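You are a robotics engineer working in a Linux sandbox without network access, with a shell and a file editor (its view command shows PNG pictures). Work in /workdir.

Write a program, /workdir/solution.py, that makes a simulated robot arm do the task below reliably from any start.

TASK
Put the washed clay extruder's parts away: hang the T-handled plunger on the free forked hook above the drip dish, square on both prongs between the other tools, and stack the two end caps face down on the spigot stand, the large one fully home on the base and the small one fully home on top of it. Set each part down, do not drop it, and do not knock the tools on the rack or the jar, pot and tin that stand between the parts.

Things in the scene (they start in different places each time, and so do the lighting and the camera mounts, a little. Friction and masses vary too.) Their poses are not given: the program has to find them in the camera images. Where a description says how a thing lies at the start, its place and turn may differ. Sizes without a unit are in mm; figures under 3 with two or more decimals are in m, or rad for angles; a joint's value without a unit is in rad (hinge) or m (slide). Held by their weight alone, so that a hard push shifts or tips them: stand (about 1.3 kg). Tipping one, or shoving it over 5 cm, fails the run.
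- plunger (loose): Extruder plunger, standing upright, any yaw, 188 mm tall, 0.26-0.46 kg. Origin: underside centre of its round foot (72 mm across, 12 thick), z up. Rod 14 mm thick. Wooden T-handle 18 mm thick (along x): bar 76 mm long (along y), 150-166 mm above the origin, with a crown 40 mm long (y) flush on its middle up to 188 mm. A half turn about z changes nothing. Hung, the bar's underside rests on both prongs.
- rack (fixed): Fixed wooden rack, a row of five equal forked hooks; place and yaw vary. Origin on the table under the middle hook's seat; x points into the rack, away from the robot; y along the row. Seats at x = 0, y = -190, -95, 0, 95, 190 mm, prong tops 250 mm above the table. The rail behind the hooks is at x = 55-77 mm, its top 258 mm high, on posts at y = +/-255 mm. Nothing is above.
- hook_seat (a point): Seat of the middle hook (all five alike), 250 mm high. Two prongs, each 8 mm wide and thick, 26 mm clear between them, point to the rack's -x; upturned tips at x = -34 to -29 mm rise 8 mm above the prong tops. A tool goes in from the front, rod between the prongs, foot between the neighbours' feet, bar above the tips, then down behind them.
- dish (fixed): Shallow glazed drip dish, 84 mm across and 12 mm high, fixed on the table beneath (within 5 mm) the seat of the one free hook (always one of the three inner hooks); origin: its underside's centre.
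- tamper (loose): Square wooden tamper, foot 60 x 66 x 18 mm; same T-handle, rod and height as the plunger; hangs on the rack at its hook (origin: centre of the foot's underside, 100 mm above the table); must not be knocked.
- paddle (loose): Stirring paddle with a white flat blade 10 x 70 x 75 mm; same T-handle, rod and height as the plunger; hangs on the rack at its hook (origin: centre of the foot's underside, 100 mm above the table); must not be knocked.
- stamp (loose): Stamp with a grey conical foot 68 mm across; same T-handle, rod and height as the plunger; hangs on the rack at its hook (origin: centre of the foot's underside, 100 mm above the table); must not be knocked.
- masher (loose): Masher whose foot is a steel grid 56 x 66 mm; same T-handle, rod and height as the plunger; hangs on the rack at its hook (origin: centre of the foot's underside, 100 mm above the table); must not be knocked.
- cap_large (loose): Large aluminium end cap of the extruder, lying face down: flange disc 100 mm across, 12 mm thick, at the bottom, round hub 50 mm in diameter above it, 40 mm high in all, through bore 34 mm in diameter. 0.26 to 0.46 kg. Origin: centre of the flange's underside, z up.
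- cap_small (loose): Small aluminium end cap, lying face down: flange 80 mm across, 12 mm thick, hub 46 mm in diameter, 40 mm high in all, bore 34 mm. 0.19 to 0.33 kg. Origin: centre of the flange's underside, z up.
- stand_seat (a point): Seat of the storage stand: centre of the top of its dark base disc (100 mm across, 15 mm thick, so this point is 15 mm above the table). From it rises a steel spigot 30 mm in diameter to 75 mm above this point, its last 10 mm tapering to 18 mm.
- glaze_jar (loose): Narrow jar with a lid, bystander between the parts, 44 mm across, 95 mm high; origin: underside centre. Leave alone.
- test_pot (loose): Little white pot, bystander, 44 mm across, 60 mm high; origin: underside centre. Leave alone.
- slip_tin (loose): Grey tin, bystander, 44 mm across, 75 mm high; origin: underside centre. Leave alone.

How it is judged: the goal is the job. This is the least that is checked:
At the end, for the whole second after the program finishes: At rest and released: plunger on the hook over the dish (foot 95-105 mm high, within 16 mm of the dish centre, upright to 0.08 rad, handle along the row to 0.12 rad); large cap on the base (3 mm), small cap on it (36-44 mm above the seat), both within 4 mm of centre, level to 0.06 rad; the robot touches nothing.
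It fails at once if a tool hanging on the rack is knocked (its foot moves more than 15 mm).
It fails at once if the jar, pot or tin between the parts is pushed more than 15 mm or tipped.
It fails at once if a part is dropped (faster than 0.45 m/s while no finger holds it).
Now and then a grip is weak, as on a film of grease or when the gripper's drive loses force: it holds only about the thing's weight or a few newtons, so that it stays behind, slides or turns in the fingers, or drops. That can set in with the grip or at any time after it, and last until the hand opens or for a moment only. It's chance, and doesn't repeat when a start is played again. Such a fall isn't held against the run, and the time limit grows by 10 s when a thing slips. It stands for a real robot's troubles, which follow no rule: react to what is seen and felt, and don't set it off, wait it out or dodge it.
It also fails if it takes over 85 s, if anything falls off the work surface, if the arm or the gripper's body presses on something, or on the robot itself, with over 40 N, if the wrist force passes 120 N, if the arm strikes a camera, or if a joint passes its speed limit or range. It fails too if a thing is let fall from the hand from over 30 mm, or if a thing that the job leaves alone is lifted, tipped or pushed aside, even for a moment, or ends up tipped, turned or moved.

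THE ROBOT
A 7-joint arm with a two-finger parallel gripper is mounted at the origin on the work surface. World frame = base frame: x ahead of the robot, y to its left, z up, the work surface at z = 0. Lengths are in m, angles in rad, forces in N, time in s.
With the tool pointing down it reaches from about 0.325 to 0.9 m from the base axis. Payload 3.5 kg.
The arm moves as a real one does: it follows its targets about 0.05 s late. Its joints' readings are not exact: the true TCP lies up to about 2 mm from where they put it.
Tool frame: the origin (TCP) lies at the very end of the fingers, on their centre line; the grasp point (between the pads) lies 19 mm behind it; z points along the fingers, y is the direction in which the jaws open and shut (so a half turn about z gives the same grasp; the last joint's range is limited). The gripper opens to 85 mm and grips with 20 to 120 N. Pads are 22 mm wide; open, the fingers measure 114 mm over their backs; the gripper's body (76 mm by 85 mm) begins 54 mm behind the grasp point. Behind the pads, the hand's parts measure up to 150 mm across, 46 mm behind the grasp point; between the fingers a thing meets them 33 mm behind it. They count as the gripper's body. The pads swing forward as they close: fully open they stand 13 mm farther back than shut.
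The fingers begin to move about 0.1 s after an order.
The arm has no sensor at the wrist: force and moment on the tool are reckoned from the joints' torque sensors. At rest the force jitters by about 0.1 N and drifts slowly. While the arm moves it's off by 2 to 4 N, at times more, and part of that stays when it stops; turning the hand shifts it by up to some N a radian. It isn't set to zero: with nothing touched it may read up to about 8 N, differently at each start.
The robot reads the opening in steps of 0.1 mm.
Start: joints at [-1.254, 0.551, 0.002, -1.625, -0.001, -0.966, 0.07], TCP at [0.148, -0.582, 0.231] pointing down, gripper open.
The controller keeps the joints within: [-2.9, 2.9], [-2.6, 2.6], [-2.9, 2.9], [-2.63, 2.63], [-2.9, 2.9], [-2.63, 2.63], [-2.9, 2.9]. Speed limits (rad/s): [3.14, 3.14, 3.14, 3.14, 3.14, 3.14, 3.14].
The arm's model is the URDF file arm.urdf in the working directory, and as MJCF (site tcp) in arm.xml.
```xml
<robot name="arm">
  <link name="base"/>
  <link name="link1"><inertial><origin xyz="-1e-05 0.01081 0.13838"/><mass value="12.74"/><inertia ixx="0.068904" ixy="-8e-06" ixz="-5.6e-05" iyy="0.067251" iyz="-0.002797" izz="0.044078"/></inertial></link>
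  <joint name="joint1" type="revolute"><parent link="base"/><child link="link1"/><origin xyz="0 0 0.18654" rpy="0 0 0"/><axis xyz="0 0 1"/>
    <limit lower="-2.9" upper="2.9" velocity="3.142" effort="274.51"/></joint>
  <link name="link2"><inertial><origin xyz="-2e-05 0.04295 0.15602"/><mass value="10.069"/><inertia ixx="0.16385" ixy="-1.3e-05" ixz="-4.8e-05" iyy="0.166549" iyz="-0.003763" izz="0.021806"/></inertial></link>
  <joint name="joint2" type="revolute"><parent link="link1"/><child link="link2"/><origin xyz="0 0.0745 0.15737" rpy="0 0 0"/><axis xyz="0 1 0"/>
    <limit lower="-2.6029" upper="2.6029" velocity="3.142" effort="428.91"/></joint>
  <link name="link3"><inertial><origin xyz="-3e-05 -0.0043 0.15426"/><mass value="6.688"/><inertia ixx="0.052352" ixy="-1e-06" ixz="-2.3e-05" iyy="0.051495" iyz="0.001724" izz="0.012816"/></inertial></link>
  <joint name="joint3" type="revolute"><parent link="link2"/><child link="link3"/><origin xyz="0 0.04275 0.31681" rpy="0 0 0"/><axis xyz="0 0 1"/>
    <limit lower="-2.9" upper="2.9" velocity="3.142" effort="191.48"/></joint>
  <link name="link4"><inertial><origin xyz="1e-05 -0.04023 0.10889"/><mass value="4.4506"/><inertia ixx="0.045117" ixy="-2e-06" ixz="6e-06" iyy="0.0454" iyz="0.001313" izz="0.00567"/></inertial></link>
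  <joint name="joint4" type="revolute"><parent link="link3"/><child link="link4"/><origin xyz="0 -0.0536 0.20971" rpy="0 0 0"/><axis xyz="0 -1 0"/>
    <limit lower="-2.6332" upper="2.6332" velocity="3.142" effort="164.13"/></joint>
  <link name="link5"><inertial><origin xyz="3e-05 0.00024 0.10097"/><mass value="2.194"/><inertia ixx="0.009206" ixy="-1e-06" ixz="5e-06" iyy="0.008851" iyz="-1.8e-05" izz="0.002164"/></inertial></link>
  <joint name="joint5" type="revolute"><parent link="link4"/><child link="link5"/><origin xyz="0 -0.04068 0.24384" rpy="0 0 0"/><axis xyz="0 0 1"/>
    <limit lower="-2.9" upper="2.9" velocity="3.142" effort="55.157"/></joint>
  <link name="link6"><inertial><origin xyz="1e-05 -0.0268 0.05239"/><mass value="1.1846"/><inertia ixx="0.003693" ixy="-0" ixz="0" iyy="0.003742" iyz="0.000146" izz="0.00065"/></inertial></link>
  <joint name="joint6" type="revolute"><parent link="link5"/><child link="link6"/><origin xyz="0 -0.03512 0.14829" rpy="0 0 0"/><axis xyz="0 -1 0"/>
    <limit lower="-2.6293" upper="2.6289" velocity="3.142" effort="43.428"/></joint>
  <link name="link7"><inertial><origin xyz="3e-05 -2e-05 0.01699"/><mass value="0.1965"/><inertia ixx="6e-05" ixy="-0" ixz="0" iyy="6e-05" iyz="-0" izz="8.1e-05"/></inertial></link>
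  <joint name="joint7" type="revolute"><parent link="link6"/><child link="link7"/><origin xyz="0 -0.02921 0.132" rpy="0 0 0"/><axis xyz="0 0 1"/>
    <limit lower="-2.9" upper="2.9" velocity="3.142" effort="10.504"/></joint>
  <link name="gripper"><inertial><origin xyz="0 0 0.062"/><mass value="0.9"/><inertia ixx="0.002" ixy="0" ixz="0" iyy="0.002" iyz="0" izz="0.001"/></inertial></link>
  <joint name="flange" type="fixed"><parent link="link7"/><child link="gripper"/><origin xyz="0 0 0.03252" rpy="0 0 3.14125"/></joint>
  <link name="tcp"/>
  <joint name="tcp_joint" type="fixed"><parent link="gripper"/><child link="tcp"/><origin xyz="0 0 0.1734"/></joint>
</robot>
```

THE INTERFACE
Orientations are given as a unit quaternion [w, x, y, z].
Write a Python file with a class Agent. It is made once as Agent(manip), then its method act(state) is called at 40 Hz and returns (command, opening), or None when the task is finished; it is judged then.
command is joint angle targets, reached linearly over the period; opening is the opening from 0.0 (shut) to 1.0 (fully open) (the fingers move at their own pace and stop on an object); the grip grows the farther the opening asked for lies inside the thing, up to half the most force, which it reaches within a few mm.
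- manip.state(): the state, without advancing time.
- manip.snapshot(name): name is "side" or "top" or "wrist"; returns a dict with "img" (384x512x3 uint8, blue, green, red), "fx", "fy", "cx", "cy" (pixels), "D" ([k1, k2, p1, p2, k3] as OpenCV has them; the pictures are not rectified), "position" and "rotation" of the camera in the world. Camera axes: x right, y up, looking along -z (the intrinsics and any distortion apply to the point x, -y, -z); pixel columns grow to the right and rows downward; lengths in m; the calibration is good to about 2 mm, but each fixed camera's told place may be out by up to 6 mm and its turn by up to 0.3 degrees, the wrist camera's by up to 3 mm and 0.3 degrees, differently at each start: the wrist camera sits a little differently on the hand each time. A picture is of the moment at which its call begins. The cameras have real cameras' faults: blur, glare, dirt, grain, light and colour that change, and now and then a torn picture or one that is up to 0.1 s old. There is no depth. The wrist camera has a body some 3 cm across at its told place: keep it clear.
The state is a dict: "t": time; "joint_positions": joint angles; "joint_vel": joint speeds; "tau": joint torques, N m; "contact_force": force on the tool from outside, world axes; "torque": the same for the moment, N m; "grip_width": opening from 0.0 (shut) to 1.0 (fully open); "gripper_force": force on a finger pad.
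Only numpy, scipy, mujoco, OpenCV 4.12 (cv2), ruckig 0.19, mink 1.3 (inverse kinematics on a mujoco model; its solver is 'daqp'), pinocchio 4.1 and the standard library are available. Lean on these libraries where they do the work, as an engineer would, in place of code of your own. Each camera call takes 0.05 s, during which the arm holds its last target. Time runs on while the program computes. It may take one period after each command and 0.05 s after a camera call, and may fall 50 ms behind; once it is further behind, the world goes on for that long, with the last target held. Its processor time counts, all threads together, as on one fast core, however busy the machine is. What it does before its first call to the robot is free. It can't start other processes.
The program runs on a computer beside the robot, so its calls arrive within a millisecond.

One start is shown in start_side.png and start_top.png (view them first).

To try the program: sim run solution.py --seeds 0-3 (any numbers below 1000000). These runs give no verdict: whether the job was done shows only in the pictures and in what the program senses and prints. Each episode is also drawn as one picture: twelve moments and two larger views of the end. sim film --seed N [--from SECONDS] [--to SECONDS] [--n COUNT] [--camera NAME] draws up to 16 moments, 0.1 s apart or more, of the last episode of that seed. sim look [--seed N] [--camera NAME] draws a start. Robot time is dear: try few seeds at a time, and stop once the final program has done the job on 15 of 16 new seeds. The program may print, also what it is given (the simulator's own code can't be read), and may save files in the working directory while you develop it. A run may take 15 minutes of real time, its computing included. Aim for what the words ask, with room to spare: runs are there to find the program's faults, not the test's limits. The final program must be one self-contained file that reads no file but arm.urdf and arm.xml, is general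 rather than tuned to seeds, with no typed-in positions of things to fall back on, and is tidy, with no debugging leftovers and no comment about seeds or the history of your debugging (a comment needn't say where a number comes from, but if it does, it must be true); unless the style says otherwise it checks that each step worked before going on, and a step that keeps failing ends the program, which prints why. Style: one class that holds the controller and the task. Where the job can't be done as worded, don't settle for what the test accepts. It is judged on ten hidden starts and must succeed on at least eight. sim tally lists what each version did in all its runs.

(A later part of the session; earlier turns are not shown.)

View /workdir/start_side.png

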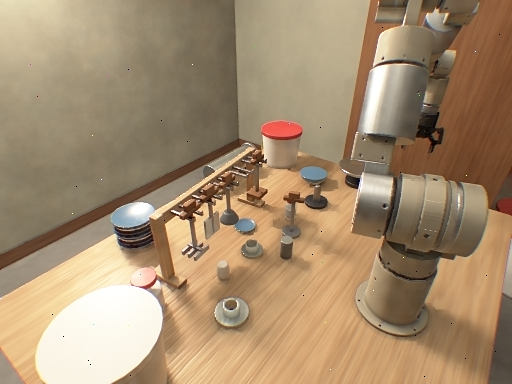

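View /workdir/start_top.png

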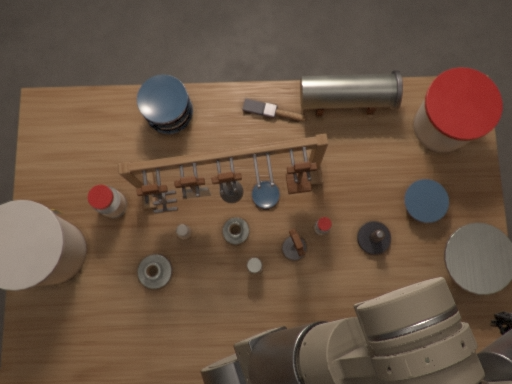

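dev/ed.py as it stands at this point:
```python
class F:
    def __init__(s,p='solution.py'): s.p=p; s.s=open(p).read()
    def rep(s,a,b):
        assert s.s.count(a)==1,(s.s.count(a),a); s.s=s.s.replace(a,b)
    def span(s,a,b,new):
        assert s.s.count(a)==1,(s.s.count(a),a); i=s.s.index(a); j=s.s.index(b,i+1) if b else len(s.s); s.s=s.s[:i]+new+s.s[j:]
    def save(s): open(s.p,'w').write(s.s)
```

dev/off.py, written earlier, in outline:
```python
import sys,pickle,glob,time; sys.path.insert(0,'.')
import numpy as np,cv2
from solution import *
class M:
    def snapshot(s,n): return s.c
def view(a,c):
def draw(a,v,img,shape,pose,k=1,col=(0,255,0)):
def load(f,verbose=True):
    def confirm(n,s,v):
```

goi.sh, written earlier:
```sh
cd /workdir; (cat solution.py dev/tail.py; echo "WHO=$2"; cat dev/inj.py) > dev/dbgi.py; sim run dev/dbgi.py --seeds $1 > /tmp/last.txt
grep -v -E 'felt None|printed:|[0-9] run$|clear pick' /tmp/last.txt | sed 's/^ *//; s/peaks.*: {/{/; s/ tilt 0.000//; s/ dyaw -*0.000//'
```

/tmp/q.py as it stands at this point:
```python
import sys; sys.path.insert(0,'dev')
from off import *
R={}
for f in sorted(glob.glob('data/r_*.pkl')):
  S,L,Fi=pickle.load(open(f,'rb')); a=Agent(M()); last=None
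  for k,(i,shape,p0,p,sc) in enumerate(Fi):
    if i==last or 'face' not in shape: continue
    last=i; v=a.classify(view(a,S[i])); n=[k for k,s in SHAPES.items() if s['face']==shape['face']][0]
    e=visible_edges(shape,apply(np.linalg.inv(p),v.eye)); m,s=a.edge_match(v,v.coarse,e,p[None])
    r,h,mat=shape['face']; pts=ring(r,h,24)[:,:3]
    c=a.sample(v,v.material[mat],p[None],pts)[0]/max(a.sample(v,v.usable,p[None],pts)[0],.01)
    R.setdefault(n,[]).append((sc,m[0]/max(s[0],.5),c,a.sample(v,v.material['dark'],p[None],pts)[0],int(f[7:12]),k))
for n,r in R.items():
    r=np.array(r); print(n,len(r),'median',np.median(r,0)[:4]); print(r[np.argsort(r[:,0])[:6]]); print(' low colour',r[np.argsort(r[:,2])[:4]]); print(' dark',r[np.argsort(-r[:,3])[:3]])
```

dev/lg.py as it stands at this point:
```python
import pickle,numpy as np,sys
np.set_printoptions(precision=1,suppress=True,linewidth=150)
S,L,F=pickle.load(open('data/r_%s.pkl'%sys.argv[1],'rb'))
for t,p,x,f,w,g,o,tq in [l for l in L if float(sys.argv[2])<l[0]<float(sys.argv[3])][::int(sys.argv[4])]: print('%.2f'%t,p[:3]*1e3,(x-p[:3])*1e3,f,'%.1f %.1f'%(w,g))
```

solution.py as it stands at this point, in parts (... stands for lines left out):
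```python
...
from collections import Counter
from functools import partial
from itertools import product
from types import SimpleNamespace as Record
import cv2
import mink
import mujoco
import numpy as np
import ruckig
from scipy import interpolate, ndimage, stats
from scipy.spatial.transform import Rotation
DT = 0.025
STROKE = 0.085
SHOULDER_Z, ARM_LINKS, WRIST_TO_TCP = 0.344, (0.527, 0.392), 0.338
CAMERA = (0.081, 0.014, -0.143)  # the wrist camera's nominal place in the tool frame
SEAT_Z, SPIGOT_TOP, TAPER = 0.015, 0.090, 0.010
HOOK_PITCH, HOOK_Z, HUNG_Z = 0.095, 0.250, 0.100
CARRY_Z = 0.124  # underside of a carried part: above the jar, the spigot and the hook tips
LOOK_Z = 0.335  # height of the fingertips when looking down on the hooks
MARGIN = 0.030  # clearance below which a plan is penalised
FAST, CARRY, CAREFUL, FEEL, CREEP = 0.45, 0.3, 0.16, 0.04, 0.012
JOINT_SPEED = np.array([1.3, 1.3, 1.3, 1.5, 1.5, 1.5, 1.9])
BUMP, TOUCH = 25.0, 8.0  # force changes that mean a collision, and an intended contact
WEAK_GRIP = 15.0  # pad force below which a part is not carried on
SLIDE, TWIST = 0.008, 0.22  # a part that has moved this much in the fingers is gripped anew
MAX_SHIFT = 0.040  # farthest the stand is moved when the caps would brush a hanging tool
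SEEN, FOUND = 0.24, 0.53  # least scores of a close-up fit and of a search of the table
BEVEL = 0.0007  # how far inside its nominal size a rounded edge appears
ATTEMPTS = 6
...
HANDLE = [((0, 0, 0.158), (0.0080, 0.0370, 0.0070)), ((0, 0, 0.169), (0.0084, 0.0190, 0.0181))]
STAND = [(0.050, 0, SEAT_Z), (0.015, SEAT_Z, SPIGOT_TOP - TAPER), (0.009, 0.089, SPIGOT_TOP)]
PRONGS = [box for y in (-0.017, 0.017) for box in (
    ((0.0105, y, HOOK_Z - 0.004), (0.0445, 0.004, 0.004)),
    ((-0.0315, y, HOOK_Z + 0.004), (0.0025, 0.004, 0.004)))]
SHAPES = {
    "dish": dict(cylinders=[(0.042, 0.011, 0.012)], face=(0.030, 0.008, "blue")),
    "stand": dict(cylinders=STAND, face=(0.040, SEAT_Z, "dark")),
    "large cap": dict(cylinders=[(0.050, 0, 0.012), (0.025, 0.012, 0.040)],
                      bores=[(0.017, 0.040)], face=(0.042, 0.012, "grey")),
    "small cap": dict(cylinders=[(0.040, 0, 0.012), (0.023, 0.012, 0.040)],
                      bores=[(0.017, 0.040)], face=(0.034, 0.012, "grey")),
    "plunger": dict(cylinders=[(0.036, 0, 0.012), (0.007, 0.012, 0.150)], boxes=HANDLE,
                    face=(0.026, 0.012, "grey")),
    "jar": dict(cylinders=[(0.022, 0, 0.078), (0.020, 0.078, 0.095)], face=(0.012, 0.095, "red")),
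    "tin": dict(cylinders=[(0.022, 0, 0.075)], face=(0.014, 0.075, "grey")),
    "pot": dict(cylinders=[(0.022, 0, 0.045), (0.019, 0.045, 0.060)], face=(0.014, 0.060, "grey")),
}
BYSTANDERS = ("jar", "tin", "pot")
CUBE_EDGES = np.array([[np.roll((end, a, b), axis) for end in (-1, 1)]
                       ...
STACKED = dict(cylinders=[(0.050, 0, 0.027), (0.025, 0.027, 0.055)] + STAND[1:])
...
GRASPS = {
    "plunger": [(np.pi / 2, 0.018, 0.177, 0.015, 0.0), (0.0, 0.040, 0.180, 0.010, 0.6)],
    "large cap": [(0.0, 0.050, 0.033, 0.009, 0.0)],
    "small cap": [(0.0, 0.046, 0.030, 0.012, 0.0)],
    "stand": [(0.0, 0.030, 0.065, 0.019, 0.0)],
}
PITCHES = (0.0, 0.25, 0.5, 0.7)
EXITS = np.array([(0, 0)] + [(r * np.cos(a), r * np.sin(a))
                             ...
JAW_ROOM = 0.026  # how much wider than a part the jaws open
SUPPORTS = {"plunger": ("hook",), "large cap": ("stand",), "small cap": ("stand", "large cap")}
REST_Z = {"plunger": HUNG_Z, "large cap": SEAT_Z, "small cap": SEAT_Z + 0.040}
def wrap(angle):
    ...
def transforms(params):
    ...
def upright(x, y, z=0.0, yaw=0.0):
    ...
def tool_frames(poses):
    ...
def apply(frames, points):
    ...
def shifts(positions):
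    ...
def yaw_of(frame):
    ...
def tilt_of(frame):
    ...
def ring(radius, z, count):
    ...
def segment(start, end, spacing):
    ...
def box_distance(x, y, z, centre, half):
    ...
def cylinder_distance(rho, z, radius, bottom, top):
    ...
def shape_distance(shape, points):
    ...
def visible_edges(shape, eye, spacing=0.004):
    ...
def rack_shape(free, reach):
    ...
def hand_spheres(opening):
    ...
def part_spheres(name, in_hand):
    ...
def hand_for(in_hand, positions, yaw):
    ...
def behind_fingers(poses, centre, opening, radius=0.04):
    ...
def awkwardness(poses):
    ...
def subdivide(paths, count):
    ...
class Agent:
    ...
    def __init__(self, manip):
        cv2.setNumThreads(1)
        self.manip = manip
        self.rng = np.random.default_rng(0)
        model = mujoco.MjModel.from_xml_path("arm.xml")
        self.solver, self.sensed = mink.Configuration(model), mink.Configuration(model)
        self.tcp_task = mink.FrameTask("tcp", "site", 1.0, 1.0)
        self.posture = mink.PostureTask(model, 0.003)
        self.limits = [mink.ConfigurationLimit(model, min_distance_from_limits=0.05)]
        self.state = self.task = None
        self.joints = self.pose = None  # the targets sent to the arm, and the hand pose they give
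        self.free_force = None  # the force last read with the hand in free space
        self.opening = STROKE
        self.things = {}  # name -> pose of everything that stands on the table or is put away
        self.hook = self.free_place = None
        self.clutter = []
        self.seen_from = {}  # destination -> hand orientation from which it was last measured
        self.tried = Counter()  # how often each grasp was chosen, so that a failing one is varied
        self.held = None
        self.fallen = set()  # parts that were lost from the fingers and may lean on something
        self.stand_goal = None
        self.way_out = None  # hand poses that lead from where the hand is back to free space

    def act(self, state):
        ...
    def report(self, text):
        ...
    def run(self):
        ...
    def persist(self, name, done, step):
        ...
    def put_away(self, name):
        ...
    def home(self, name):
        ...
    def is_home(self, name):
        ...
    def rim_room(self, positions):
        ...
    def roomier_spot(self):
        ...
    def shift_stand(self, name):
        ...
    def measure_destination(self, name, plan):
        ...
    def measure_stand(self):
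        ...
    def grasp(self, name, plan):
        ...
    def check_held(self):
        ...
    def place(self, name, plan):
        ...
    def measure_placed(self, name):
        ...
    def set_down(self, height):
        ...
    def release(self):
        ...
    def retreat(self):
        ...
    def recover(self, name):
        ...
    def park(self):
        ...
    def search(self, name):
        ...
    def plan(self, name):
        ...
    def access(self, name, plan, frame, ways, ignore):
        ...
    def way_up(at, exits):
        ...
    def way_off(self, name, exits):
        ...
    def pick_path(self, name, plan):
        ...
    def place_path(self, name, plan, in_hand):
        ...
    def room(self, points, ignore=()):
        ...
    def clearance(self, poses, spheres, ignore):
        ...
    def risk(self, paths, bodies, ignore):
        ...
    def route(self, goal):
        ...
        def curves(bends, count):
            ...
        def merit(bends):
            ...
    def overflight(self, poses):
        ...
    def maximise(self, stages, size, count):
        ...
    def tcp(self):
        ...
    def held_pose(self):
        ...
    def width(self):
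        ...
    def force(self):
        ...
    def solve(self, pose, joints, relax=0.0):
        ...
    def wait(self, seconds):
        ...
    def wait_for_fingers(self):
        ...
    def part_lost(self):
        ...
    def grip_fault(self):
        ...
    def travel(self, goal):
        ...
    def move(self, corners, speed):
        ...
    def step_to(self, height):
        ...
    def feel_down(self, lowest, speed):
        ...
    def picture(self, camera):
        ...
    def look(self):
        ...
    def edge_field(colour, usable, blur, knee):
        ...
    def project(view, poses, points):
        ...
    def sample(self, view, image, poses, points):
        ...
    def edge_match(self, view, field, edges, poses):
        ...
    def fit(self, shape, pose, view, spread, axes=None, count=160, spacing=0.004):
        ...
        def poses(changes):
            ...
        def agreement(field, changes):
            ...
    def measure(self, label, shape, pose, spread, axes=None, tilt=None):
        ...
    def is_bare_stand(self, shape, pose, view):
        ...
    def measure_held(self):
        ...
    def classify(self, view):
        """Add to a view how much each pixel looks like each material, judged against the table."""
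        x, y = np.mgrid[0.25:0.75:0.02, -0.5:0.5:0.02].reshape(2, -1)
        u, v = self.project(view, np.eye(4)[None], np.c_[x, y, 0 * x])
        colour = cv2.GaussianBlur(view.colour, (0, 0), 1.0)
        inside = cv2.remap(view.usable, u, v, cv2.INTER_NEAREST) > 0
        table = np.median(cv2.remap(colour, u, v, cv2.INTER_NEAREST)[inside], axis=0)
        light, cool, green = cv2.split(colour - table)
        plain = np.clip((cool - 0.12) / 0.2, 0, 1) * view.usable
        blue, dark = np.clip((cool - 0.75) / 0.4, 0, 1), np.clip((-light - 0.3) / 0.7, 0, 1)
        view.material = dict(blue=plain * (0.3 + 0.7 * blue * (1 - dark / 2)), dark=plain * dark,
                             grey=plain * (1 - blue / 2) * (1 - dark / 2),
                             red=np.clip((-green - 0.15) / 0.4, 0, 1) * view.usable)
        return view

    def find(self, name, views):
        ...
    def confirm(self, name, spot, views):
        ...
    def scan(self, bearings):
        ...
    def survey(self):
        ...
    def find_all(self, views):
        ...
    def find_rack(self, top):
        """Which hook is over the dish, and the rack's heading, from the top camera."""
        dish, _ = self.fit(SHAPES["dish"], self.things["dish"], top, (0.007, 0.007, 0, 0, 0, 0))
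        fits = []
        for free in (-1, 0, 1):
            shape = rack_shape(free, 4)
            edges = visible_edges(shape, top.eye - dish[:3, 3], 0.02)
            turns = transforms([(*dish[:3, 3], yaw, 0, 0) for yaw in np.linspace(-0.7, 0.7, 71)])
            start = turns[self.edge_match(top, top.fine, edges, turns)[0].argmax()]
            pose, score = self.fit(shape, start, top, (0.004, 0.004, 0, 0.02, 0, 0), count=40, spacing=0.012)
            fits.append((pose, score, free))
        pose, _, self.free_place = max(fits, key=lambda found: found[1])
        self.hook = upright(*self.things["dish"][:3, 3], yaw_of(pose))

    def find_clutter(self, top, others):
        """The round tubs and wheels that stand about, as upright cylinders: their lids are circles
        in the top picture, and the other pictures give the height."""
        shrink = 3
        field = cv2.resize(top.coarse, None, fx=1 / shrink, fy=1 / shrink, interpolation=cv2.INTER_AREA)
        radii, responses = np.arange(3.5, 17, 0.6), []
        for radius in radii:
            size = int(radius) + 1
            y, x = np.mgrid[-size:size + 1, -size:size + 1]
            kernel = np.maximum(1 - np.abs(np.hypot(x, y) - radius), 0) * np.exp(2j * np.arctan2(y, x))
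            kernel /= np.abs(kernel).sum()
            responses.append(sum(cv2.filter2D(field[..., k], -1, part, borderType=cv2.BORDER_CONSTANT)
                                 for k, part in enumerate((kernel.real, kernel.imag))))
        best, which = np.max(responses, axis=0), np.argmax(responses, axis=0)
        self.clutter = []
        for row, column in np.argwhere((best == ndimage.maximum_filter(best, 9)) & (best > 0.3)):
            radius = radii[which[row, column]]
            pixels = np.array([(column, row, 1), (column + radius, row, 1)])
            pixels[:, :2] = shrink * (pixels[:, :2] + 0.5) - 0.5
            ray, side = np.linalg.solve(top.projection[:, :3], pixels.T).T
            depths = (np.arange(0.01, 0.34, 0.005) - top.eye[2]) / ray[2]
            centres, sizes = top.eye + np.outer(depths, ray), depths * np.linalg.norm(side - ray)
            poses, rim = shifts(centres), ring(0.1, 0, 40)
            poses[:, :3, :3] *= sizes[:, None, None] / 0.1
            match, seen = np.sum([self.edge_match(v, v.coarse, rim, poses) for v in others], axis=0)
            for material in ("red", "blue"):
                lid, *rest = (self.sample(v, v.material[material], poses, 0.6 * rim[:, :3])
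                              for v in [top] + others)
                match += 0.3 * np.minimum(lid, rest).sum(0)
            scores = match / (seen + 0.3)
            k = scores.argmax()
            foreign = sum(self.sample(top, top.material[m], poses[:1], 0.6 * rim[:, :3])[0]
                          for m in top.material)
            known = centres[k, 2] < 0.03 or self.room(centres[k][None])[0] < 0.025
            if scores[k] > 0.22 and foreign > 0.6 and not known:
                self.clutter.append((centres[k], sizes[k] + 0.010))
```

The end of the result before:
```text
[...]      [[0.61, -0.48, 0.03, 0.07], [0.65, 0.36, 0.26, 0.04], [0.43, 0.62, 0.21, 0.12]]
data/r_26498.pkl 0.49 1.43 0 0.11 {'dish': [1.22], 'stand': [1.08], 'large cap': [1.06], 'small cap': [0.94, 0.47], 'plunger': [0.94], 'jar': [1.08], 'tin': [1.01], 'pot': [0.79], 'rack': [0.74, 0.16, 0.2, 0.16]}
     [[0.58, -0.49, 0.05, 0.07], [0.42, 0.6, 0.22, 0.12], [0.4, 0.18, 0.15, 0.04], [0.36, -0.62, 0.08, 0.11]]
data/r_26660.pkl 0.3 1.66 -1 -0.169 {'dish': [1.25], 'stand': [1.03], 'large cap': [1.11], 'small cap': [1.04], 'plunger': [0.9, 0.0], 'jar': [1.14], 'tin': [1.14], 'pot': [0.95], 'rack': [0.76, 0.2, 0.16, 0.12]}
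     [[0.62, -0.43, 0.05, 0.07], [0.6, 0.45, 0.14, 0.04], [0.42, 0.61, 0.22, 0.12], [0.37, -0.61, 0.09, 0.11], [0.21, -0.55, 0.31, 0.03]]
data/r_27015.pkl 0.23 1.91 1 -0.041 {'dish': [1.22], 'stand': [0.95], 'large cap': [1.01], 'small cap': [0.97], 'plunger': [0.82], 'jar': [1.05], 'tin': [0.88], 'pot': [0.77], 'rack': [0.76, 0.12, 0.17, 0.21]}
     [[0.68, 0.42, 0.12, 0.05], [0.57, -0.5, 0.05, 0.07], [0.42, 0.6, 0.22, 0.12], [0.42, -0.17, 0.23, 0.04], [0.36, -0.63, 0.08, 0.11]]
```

```bash
cd /workdir; export OMP_NUM_THREADS=1; python3 - <<'E'
import sys; sys.path.insert(0,'dev')
from ed import F
f=F()
f.rep('''            fits.append((pose, score, free))
''','''            along, hook, side = np.meshgrid((0.02, 0.03, 0.04), np.arange(-2, 3) - free, (-1, 1))
            for offset, sign in ((0.017, 1), (0.0, -0.5), (0.036, -0.5)):  # steel prongs, gaps beside them
                points = np.stack([along, hook * HOOK_PITCH + side * offset, 0 * along + HOOK_Z], -1)
                score += sign * self.sample(top, top.material["grey"], pose[None], points.reshape(-1, 3))[0]
            fits.append((pose, score, free))
''')
f.span("            poses, rim = shifts(centres)",None,'''            poses, rim = shifts(centres), ring(0.1, 0, 40)
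            poses[:, :3, :3] *= sizes[:, None, None] / 0.1
            lid = np.vstack([0.3 * rim[:, :3], 0.6 * rim[:, :3]])
            foreign = sum(self.sample(top, m, poses[:1], lid)[0] for m in top.material.values())
            if foreign < 0.6 or self.room(centres, ("clutter",)).min() < 0.004:
                continue  # bare table, or something already known
            match, seen = np.sum([self.edge_match(v, v.coarse, rim, poses) for v in others], axis=0)
            for view, edginess in zip(others, edginesses):
                match -= 0.5 * self.sample(view, edginess, poses, lid)
                for colour in ("red", "blue"):
                    match += 0.5 * np.minimum(*(self.sample(v, v.material[colour], poses, lid)
                                                for v in (top, view)))
            scores = match / (seen + 0.3)
            k = scores.argmax()
            if scores[k] > 0.18:
                self.clutter.append((centres[k], sizes[k] + 0.010))
''')
f.rep("        self.clutter = []\n        for row","        edginesses = [np.hypot(v.fine[..., 0], v.fine[..., 1]) for v in others]\n        for row")
f.rep("np.arange(0.01, 0.34, 0.005)","np.arange(0.01, 0.30, 0.005)")
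f.rep("red=np.clip((-green - 0.15) / 0.4, 0, 1)","red=np.clip((-green - 0.08) / 0.3, 0, 1)")
f.save()
E
cat > /tmp/c.py <<'E'
import sys; sys.path.insert(0,'dev')
from off import *
import solution
om=max
def mx(*a,**k):
    if k and isinstance(a[0],list) and len(a[0][0])==3: print('rack',[round(float(x[1]),2) for x in a[0]],end=' ')
    return om(*a,**k)
solution.max=mx
for f in sorted(glob.glob('data/r_*.pkl'))+['data/s3_0.2526.pkl']:
    a,W=load(f,False); print(f[5:12],[np.r_[c,r].round(2).tolist() for c,r in a.clutter if c[0]<.75])
E
python3 /tmp/c.py
```

```text
rack [0.84, 1.01, 0.81] r_22982 [[0.61, -0.49, 0.04, 0.07], [0.42, 0.61, 0.22, 0.12], [0.36, -0.61, 0.1, 0.11]]
rack [0.77, 0.94, 0.73] r_23303 [[0.58, 0.44, 0.13, 0.04], [0.53, -0.49, 0.05, 0.07], [0.42, 0.61, 0.22, 0.12], [0.36, -0.6, 0.08, 0.11], [0.19, -0.23, 0.16, 0.05], [0.08, -0.26, 0.29, 0.03]]
rack [0.61, 0.75, 0.89] r_23408 [[0.57, 0.44, 0.13, 0.04], [0.65, -0.44, 0.04, 0.07], [0.42, 0.61, 0.22, 0.12], [0.35, -0.63, 0.07, 0.11]]
rack [0.7, 0.86, 0.69] r_23753 [[0.64, 0.43, 0.12, 0.04], [0.57, -0.47, 0.04, 0.07], [0.43, 0.61, 0.21, 0.12], [0.36, -0.62, 0.08, 0.11]]
rack [0.69, 0.56, 0.44] r_24298 [[0.65, 0.48, 0.12, 0.04], [0.55, -0.6, 0.04, 0.07], [0.36, -0.61, 0.09, 0.11], [0.42, 0.61, 0.22, 0.12]]
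rack [0.9, 0.71, 0.53] r_24339 [[0.64, -0.44, 0.03, 0.08], [0.58, 0.47, 0.06, 0.05], [0.44, 0.61, 0.2, 0.12], [0.36, -0.59, 0.15, 0.1]]
rack [0.65, 0.85, 1.01] r_24446 [[0.65, 0.44, 0.13, 0.05], [0.54, -0.49, 0.04, 0.07], [0.36, -0.62, 0.08, 0.11], [0.43, 0.61, 0.22, 0.13]]
rack [0.37, 0.57, 0.79] r_25749 [[0.63, 0.42, 0.12, 0.05], [0.6, -0.46, 0.05, 0.07], [0.42, 0.61, 0.21, 0.12], [0.37, -0.63, 0.08, 0.11]]
rack [0.85, 1.03, 0.84] r_26487 [[0.61, -0.48, 0.03, 0.07], [0.69, 0.41, 0.12, 0.05], [0.43, 0.62, 0.21, 0.12]]
rack [0.84, 1.01, 0.82] r_26498 [[0.59, 0.48, 0.14, 0.04], [0.58, -0.49, 0.05, 0.07], [0.42, 0.6, 0.21, 0.12], [0.36, -0.62, 0.08, 0.11]]
rack [0.97, 0.78, 0.57] r_26660 [[0.62, -0.43, 0.05, 0.07], [0.6, 0.45, 0.14, 0.04], [0.42, 0.61, 0.22, 0.12], [0.37, -0.61, 0.09, 0.11]]
rack [0.59, 0.75, 0.91] r_27015 [[0.68, 0.42, 0.12, 0.05], [0.57, -0.5, 0.04, 0.07], [0.42, 0.6, 0.22, 0.12], [0.36, -0.63, 0.08, 0.11]]
rack [0.62, 0.79, 1.01] s3_0.25 [[0.58, -0.43, 0.05, 0.07], [0.62, 0.51, 0.14, 0.04], [0.36, -0.6, 0.1, 0.1], [0.43, 0.61, 0.21, 0.12], [0.43, 0.6, 0.04, 0.1]]
```

```bash
cd /workdir; export OMP_NUM_THREADS=1; sed 's/            if foreign < 0.6 or/            if centres[25,1]>.35: print(centres[25],sizes[25],foreign,self.room(centres, ("clutter",)).min())\n&/; s/            k = scores.argmax()/&\n            if centres[25,1]>.35: print(scores.round(2)[::2])/' solution.py > /tmp/solution.py; python3 - <<'E'
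import sys; sys.path.insert(0,'/tmp'); import solution; sys.path.insert(0,'dev')
from off import *
for f in ('22982','24339'): a,W=load('data/r_%s.pkl'%f,False)
E
rm /tmp/solution.py
```

```bash
cd /workdir; bash dev/goi.sh 7 "{'large cap':.075,'small cap':.02}" | grep -v 'grip force'
```

```text
[0.62  0.505 0.135] 0.034823448934089424 1.0 0.098971866
[ 0.   -0.   -0.   -0.   -0.    0.    0.    0.02  0.04 -0.01 -0.03  0.02  0.06  0.05 -0.01 -0.07 -0.07  0.04  0.09  0.06 -0.01 -0.09 -0.11 -0.09 -0.07 -0.18
 -0.25 -0.32 -0.31]
[0.432 0.646 0.135] 0.1179376832746228 1.3 0.29577544
[0.02 0.02 0.   0.03 0.04 0.05 0.05 0.07 0.07 0.07 0.08 0.09 0.11 0.12 0.14 0.15 0.17 0.18 0.2  0.26 0.41 0.39 0.25 0.19 0.15 0.12 0.11 0.08 0.07]
[0.564 0.448 0.135] 0.03469124696313046 1.0 0.12569863
[ 0.34  0.33  0.33  0.33  0.34  0.39  0.35  0.25  0.18  0.15  0.18  0.27  0.24  0.12  0.07  0.07  0.13  0.19  0.17  0.1  -0.   -0.03 -0.02 -0.02 -0.1  -0.13
 -0.16 -0.18 -0.25]
[0.445 0.643 0.135] 0.11861639033865719 1.3 0.32445344
[0.05 0.04 0.04 0.06 0.07 0.06 0.08 0.09 0.1  0.1  0.11 0.13 0.14 0.17 0.17 0.19 0.22 0.27 0.35 0.39 0.26 0.2  0.17 0.14 0.11 0.11 0.1  0.08 0.08]
```

```text
seed 7: ran (61.09 s, 1.44 s of it while the program computed)
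{'wrist_N': 12.43, 'joint_speed': 0.6}
5.4 s    dish 1.20, stand 1.12, large cap 0.98, small cap 1.04, plunger 0.91, jar 1.16, tin 1.05, pot 0.87 rim 0.048
5.4 s    plan plunger 4.0 turn 0.0 pick [ 0.53 -0.01  0.17  0.5   0.5 ] [-0.02 -0.02] place [ 0.62  0.13  0.27 -0.12  0.5 ] [0. 0.]
7.2 s    fit - 0.62 d=[0.1 1.3 1.6] dyaw 0.007 at [615. 135.   2.]
9.2 s    fit plunger 0.52 d=[-0.3  0.5  0. ] at [527. -10.   0.]
12.9 s    fit plunger held 0.45 d=[ 0.6  0.3 -4.2] tilt 0.002 at [501. -34. 119.]
15.3 s    fit plunger held 0.44 d=[-1.6 -2.2 -1. ] at [514. 144. 124.]
18.6 s    fit plunger held 0.43 d=[-0.   0.2 -0.3] tilt 0.002 at [616. 136.  96.]
20.3 s    fit plunger 0.40 d=[ 1.3 -1.4  0. ] dyaw 0.026 at [616. 134. 100.]
20.3 s  plunger: in place
20.3 s    plan large cap 0.0 turn 0.0 pick [0.43 0.37 0.02 0.71 0.  ] [0. 0.] place [ 0.39 -0.28  0.04 -0.63  0.  ] [0. 0.]
22.2 s    fit stand 0.65 d=[1.1 0.5 0. ] at [ 390. -280.    0.]
24.5 s    fit large cap 0.62 d=[0.3 0.6 0. ] at [427. 371.   0.]
28.0 s    fit large cap held 0.46 d=[0.6 0.3 0.5] tilt 0.001 at [428. 371. 124.]
30.6 s    INJECT at [ 0.342  -0.225   0.1258]
30.8 s  large cap: the grip has gone slack
32.0 s    fit large cap 0.50 d=[  0.2   0.2 -10.9] at [ 390. -280.    4.]
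32.3 s    fit large cap 0.51 d=[ 0.4 -0.2 -9.9] at [ 390. -281.    5.]
32.7 s    fit large cap 0.48 d=[  0.3   0.5 -11.7] at [ 390. -280.    3.]
34.1 s    confirm large cap [0.648 0.04 ] 0.00
34.1 s    confirm large cap [0.68  0.036] 0.00
35.3 s    confirm large cap [0.648 0.04 ] 0.00
35.3 s    confirm large cap [0.68  0.036] 0.00
36.8 s    confirm large cap [ 0.604 -0.492] 0.00
36.8 s    confirm large cap [0.654  0.1862] 0.39
36.8 s    confirm large cap [0.408 0.316] 0.00
36.8 s  large cap: it is not to be seen standing on the table
37.8 s    fit large cap 0.49 d=[-1.9 -3.1 -9.3] at [ 388. -283.    6.]
38.2 s    fit large cap 0.48 d=[-1.8 -2.7 -7.7] at [ 388. -283.    7.]
38.5 s    fit large cap 0.48 d=[ -2.   -3.7 -10.3] at [ 388. -284.    5.]
39.9 s    confirm large cap [0.648 0.04 ] 0.00
39.9 s    confirm large cap [ 0.6  -0.48] 0.00
39.9 s    confirm large cap [0.68  0.036] 0.00
41.0 s    confirm large cap [0.648 0.04 ] 0.00
41.0 s    confirm large cap [ 0.6  -0.48] 0.00
41.0 s    confirm large cap [0.68  0.036] 0.00
42.5 s    confirm large cap [ 0.604 -0.496] 0.00
42.5 s    confirm large cap [0.6541 0.1868] 0.40
42.5 s    confirm large cap [0.408 0.316] 0.00
42.5 s  large cap: it is not to be seen standing on the table
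43.6 s    fit large cap 0.46 d=[ -2.4  -4.1 -11.9] at [ 387. -284.    3.]
43.9 s    fit large cap 0.47 d=[-2.1 -3.  -8.7] at [ 388. -283.    6.]
44.3 s    fit large cap 0.47 d=[ -2.3  -4.1 -12.1] at [ 388. -284.    3.]
45.5 s    confirm large cap [0.648 0.04 ] 0.00
45.5 s    confirm large cap [0.68  0.036] 0.00
45.5 s    confirm large cap [ 0.6  -0.48] 0.00
46.7 s    confirm large cap [0.648 0.04 ] 0.00
46.7 s    confirm large cap [0.68  0.036] 0.00
46.7 s    confirm large cap [ 0.6  -0.48] 0.00
48.3 s    confirm large cap [ 0.604 -0.496] 0.00
48.3 s    confirm large cap [0.6533 0.1888] 0.42
48.3 s    confirm large cap [0.408 0.316] 0.00
48.3 s  large cap: it is not to be seen standing on the table
49.3 s    fit large cap 0.48 d=[-2.  -2.4 -6.9] at [ 388. -283.    8.]
49.7 s    fit large cap 0.48 d=[-1.4 -2.2 -5.5] at [ 388. -283.    9.]
50.0 s    fit large cap 0.49 d=[-1.4 -3.2 -9.6] at [ 388. -283.    5.]
51.3 s    confirm large cap [0.648 0.04 ] 0.00
51.3 s    confirm large cap [ 0.6  -0.48] 0.00
51.3 s    confirm large cap [0.68  0.036] 0.00
52.5 s    confirm large cap [0.648 0.04 ] 0.00
52.5 s    confirm large cap [ 0.6  -0.48] 0.00
52.5 s    confirm large cap [0.68  0.036] 0.00
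54.0 s    confirm large cap [ 0.604 -0.496] 0.00
54.0 s    confirm large cap [0.654  0.1868] 0.40
54.0 s    confirm large cap [0.408 0.316] 0.00
54.0 s  large cap: it is not to be seen standing on the table
55.0 s    fit large cap 0.47 d=[-1.7 -2.6 -6.7] at [ 388. -283.    8.]
55.4 s    fit large cap 0.46 d=[-1.6 -2.6 -6.7] at [ 388. -283.    8.]
55.7 s    fit large cap 0.45 d=[-2.3 -3.6 -9.6] at [ 388. -284.    5.]
57.0 s    confirm large cap [0.648 0.04 ] 0.00
57.0 s    confirm large cap [0.68  0.036] 0.00
57.0 s    confirm large cap [ 0.6  -0.48] 0.00
58.2 s    confirm large cap [0.648 0.04 ] 0.00
58.2 s    confirm large cap [0.68  0.036] 0.00
58.2 s    confirm large cap [ 0.6  -0.48] 0.00
59.7 s    confirm large cap [ 0.604 -0.496] 0.00
59.7 s    confirm large cap [0.6532 0.1864] 0.41
59.7 s    confirm large cap [0.408 0.316] 0.00
59.7 s  large cap: it is not to be seen standing on the table
59.7 s  stopping: gave up on the large cap after 6 attempts: it is not to be seen standing on the table
file r_22982
seed 7 drawn, picture: /workdir/pics/film_20_7.png
```

View /workdir/pics/film_20_7.png

```bash
cd /workdir; python3 dev/lg.py 22982 17.0 18.4 3; sim film --seed 7 --from 30.5 --to 31.6 --n 12 --camera wrist
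```

View /workdir/pics/part_3_7.png

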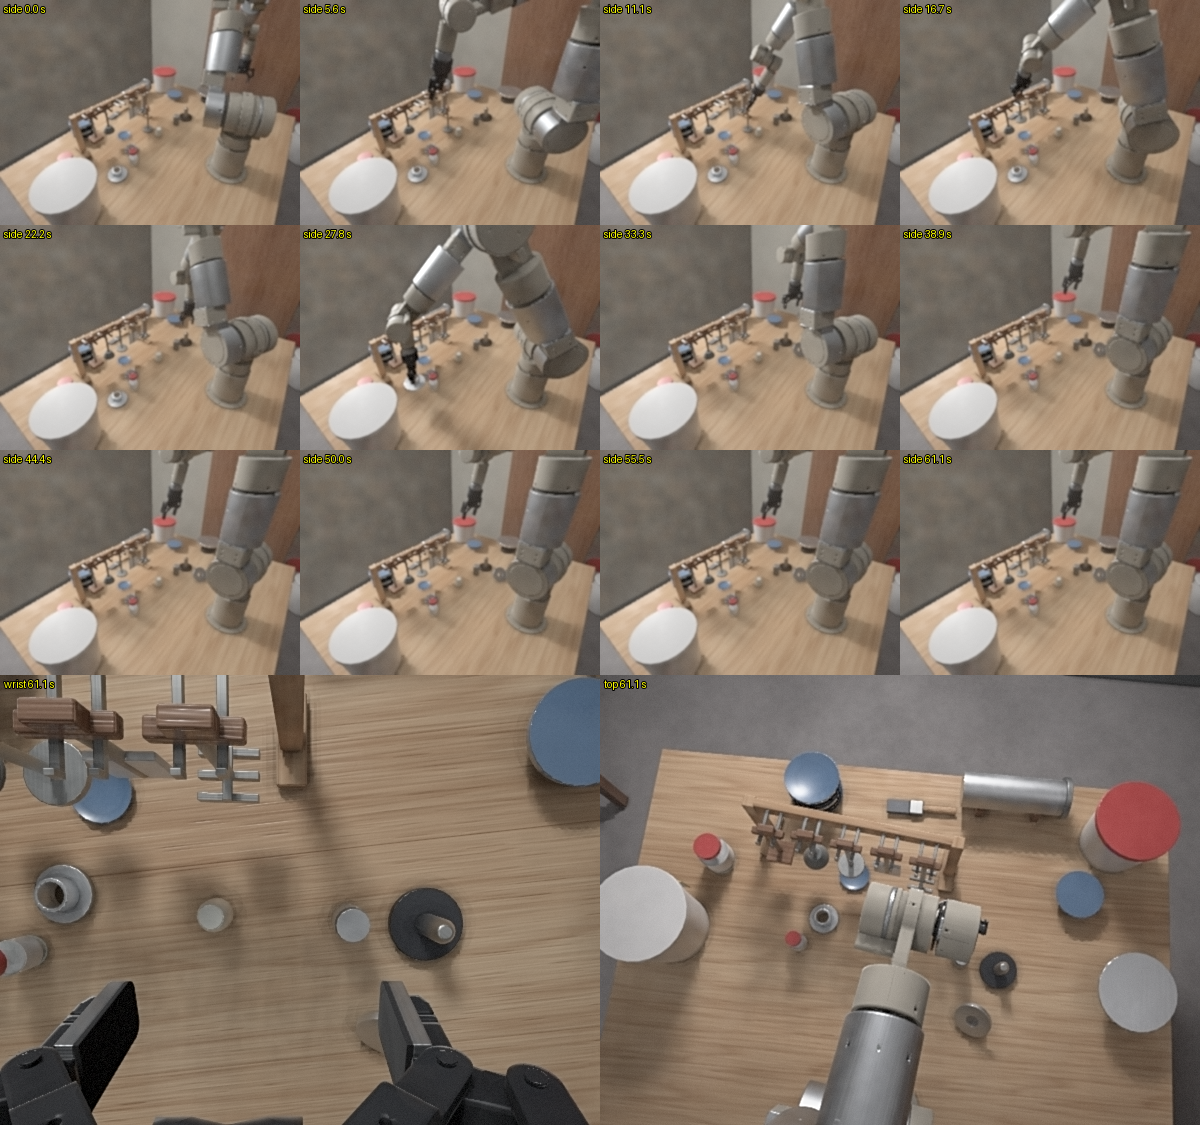

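```text
17.02 [620.2 136.3 283.7] [-0.  -0.   2.6] [-1.2 -2.5 -3. ] 38.3 60.9
17.09 [620.2 136.3 283.7] [-0.2 -0.1 -0.4] [ 0.  -1.7 -2.8] 38.3 60.9
17.17 [620.2 136.3 283.7] [-0.6 -0.4 -1.6] [-2.8 -2.1 -3.6] 38.3 60.9
17.24 [620.2 136.3 282.8] [-0.   0.   0.4] [ 0.7 -0.5 -1.9] 38.3 60.9
17.32 [620.2 136.3 281.9] [0.1 0.2 1. ] [-1.3 -1.8 -1.9] 38.3 60.9
17.39 [620.2 136.3 281. ] [0.4 0.2 1.7] [-0.9 -1.5 -2. ] 38.3 60.9
17.47 [620.2 136.3 280.1] [0.2 0.1 1.3] [-0.5 -1.1 -3.8] 38.3 60.9
17.54 [620.2 136.3 279.2] [0.1 0.  1.1] [-0.7 -0.6 -2.8] 38.3 60.9
17.62 [620.2 136.3 278.3] [0.1 0.1 0.9] [-0.7  0.2 -1. ] 38.3 60.9
17.69 [620.2 136.3 277.4] [0.1 0.1 0.9] [ 0.6 -1.8 -3.1] 38.3 60.9
17.77 [620.2 136.3 276.5] [0.  0.  0.9] [-1.1 -1.  -3.1] 38.3 60.9
17.84 [620.2 136.3 275.6] [0.  0.  0.8] [-1.1  0.4 -2.8] 38.3 60.9
17.92 [620.2 136.3 274.7] [0.  0.  0.8] [-2.1  0.9 -2. ] 38.3 60.9
17.99 [620.2 136.3 273.8] [0.  0.  0.8] [-2.  -1.5 -1. ] 38.3 60.9
18.07 [620.2 136.3 272.9] [0.  0.  0.8] [-1.9 -1.2 -0.6] 38.3 60.9
18.14 [620.2 136.3 272. ] [0.  0.  0.8] [-2.4 -1.  -2.2] 38.3 60.9
18.22 [620.2 136.3 271.7] [0.4 0.1 0.8] [-4.3 -2.9  2.7] 38.3 61.4
18.29 [620.2 136.3 271.7] [0.7 0.1 0.7] [-2.8 -2.2  3.7] 38.3 61.6
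18.37 [620.2 136.3 271.7] [0.7 0.1 0.7] [-2.8 -2.2  3.7] 38.3 61.6
picture: /workdir/pics/part_3_7.png
```

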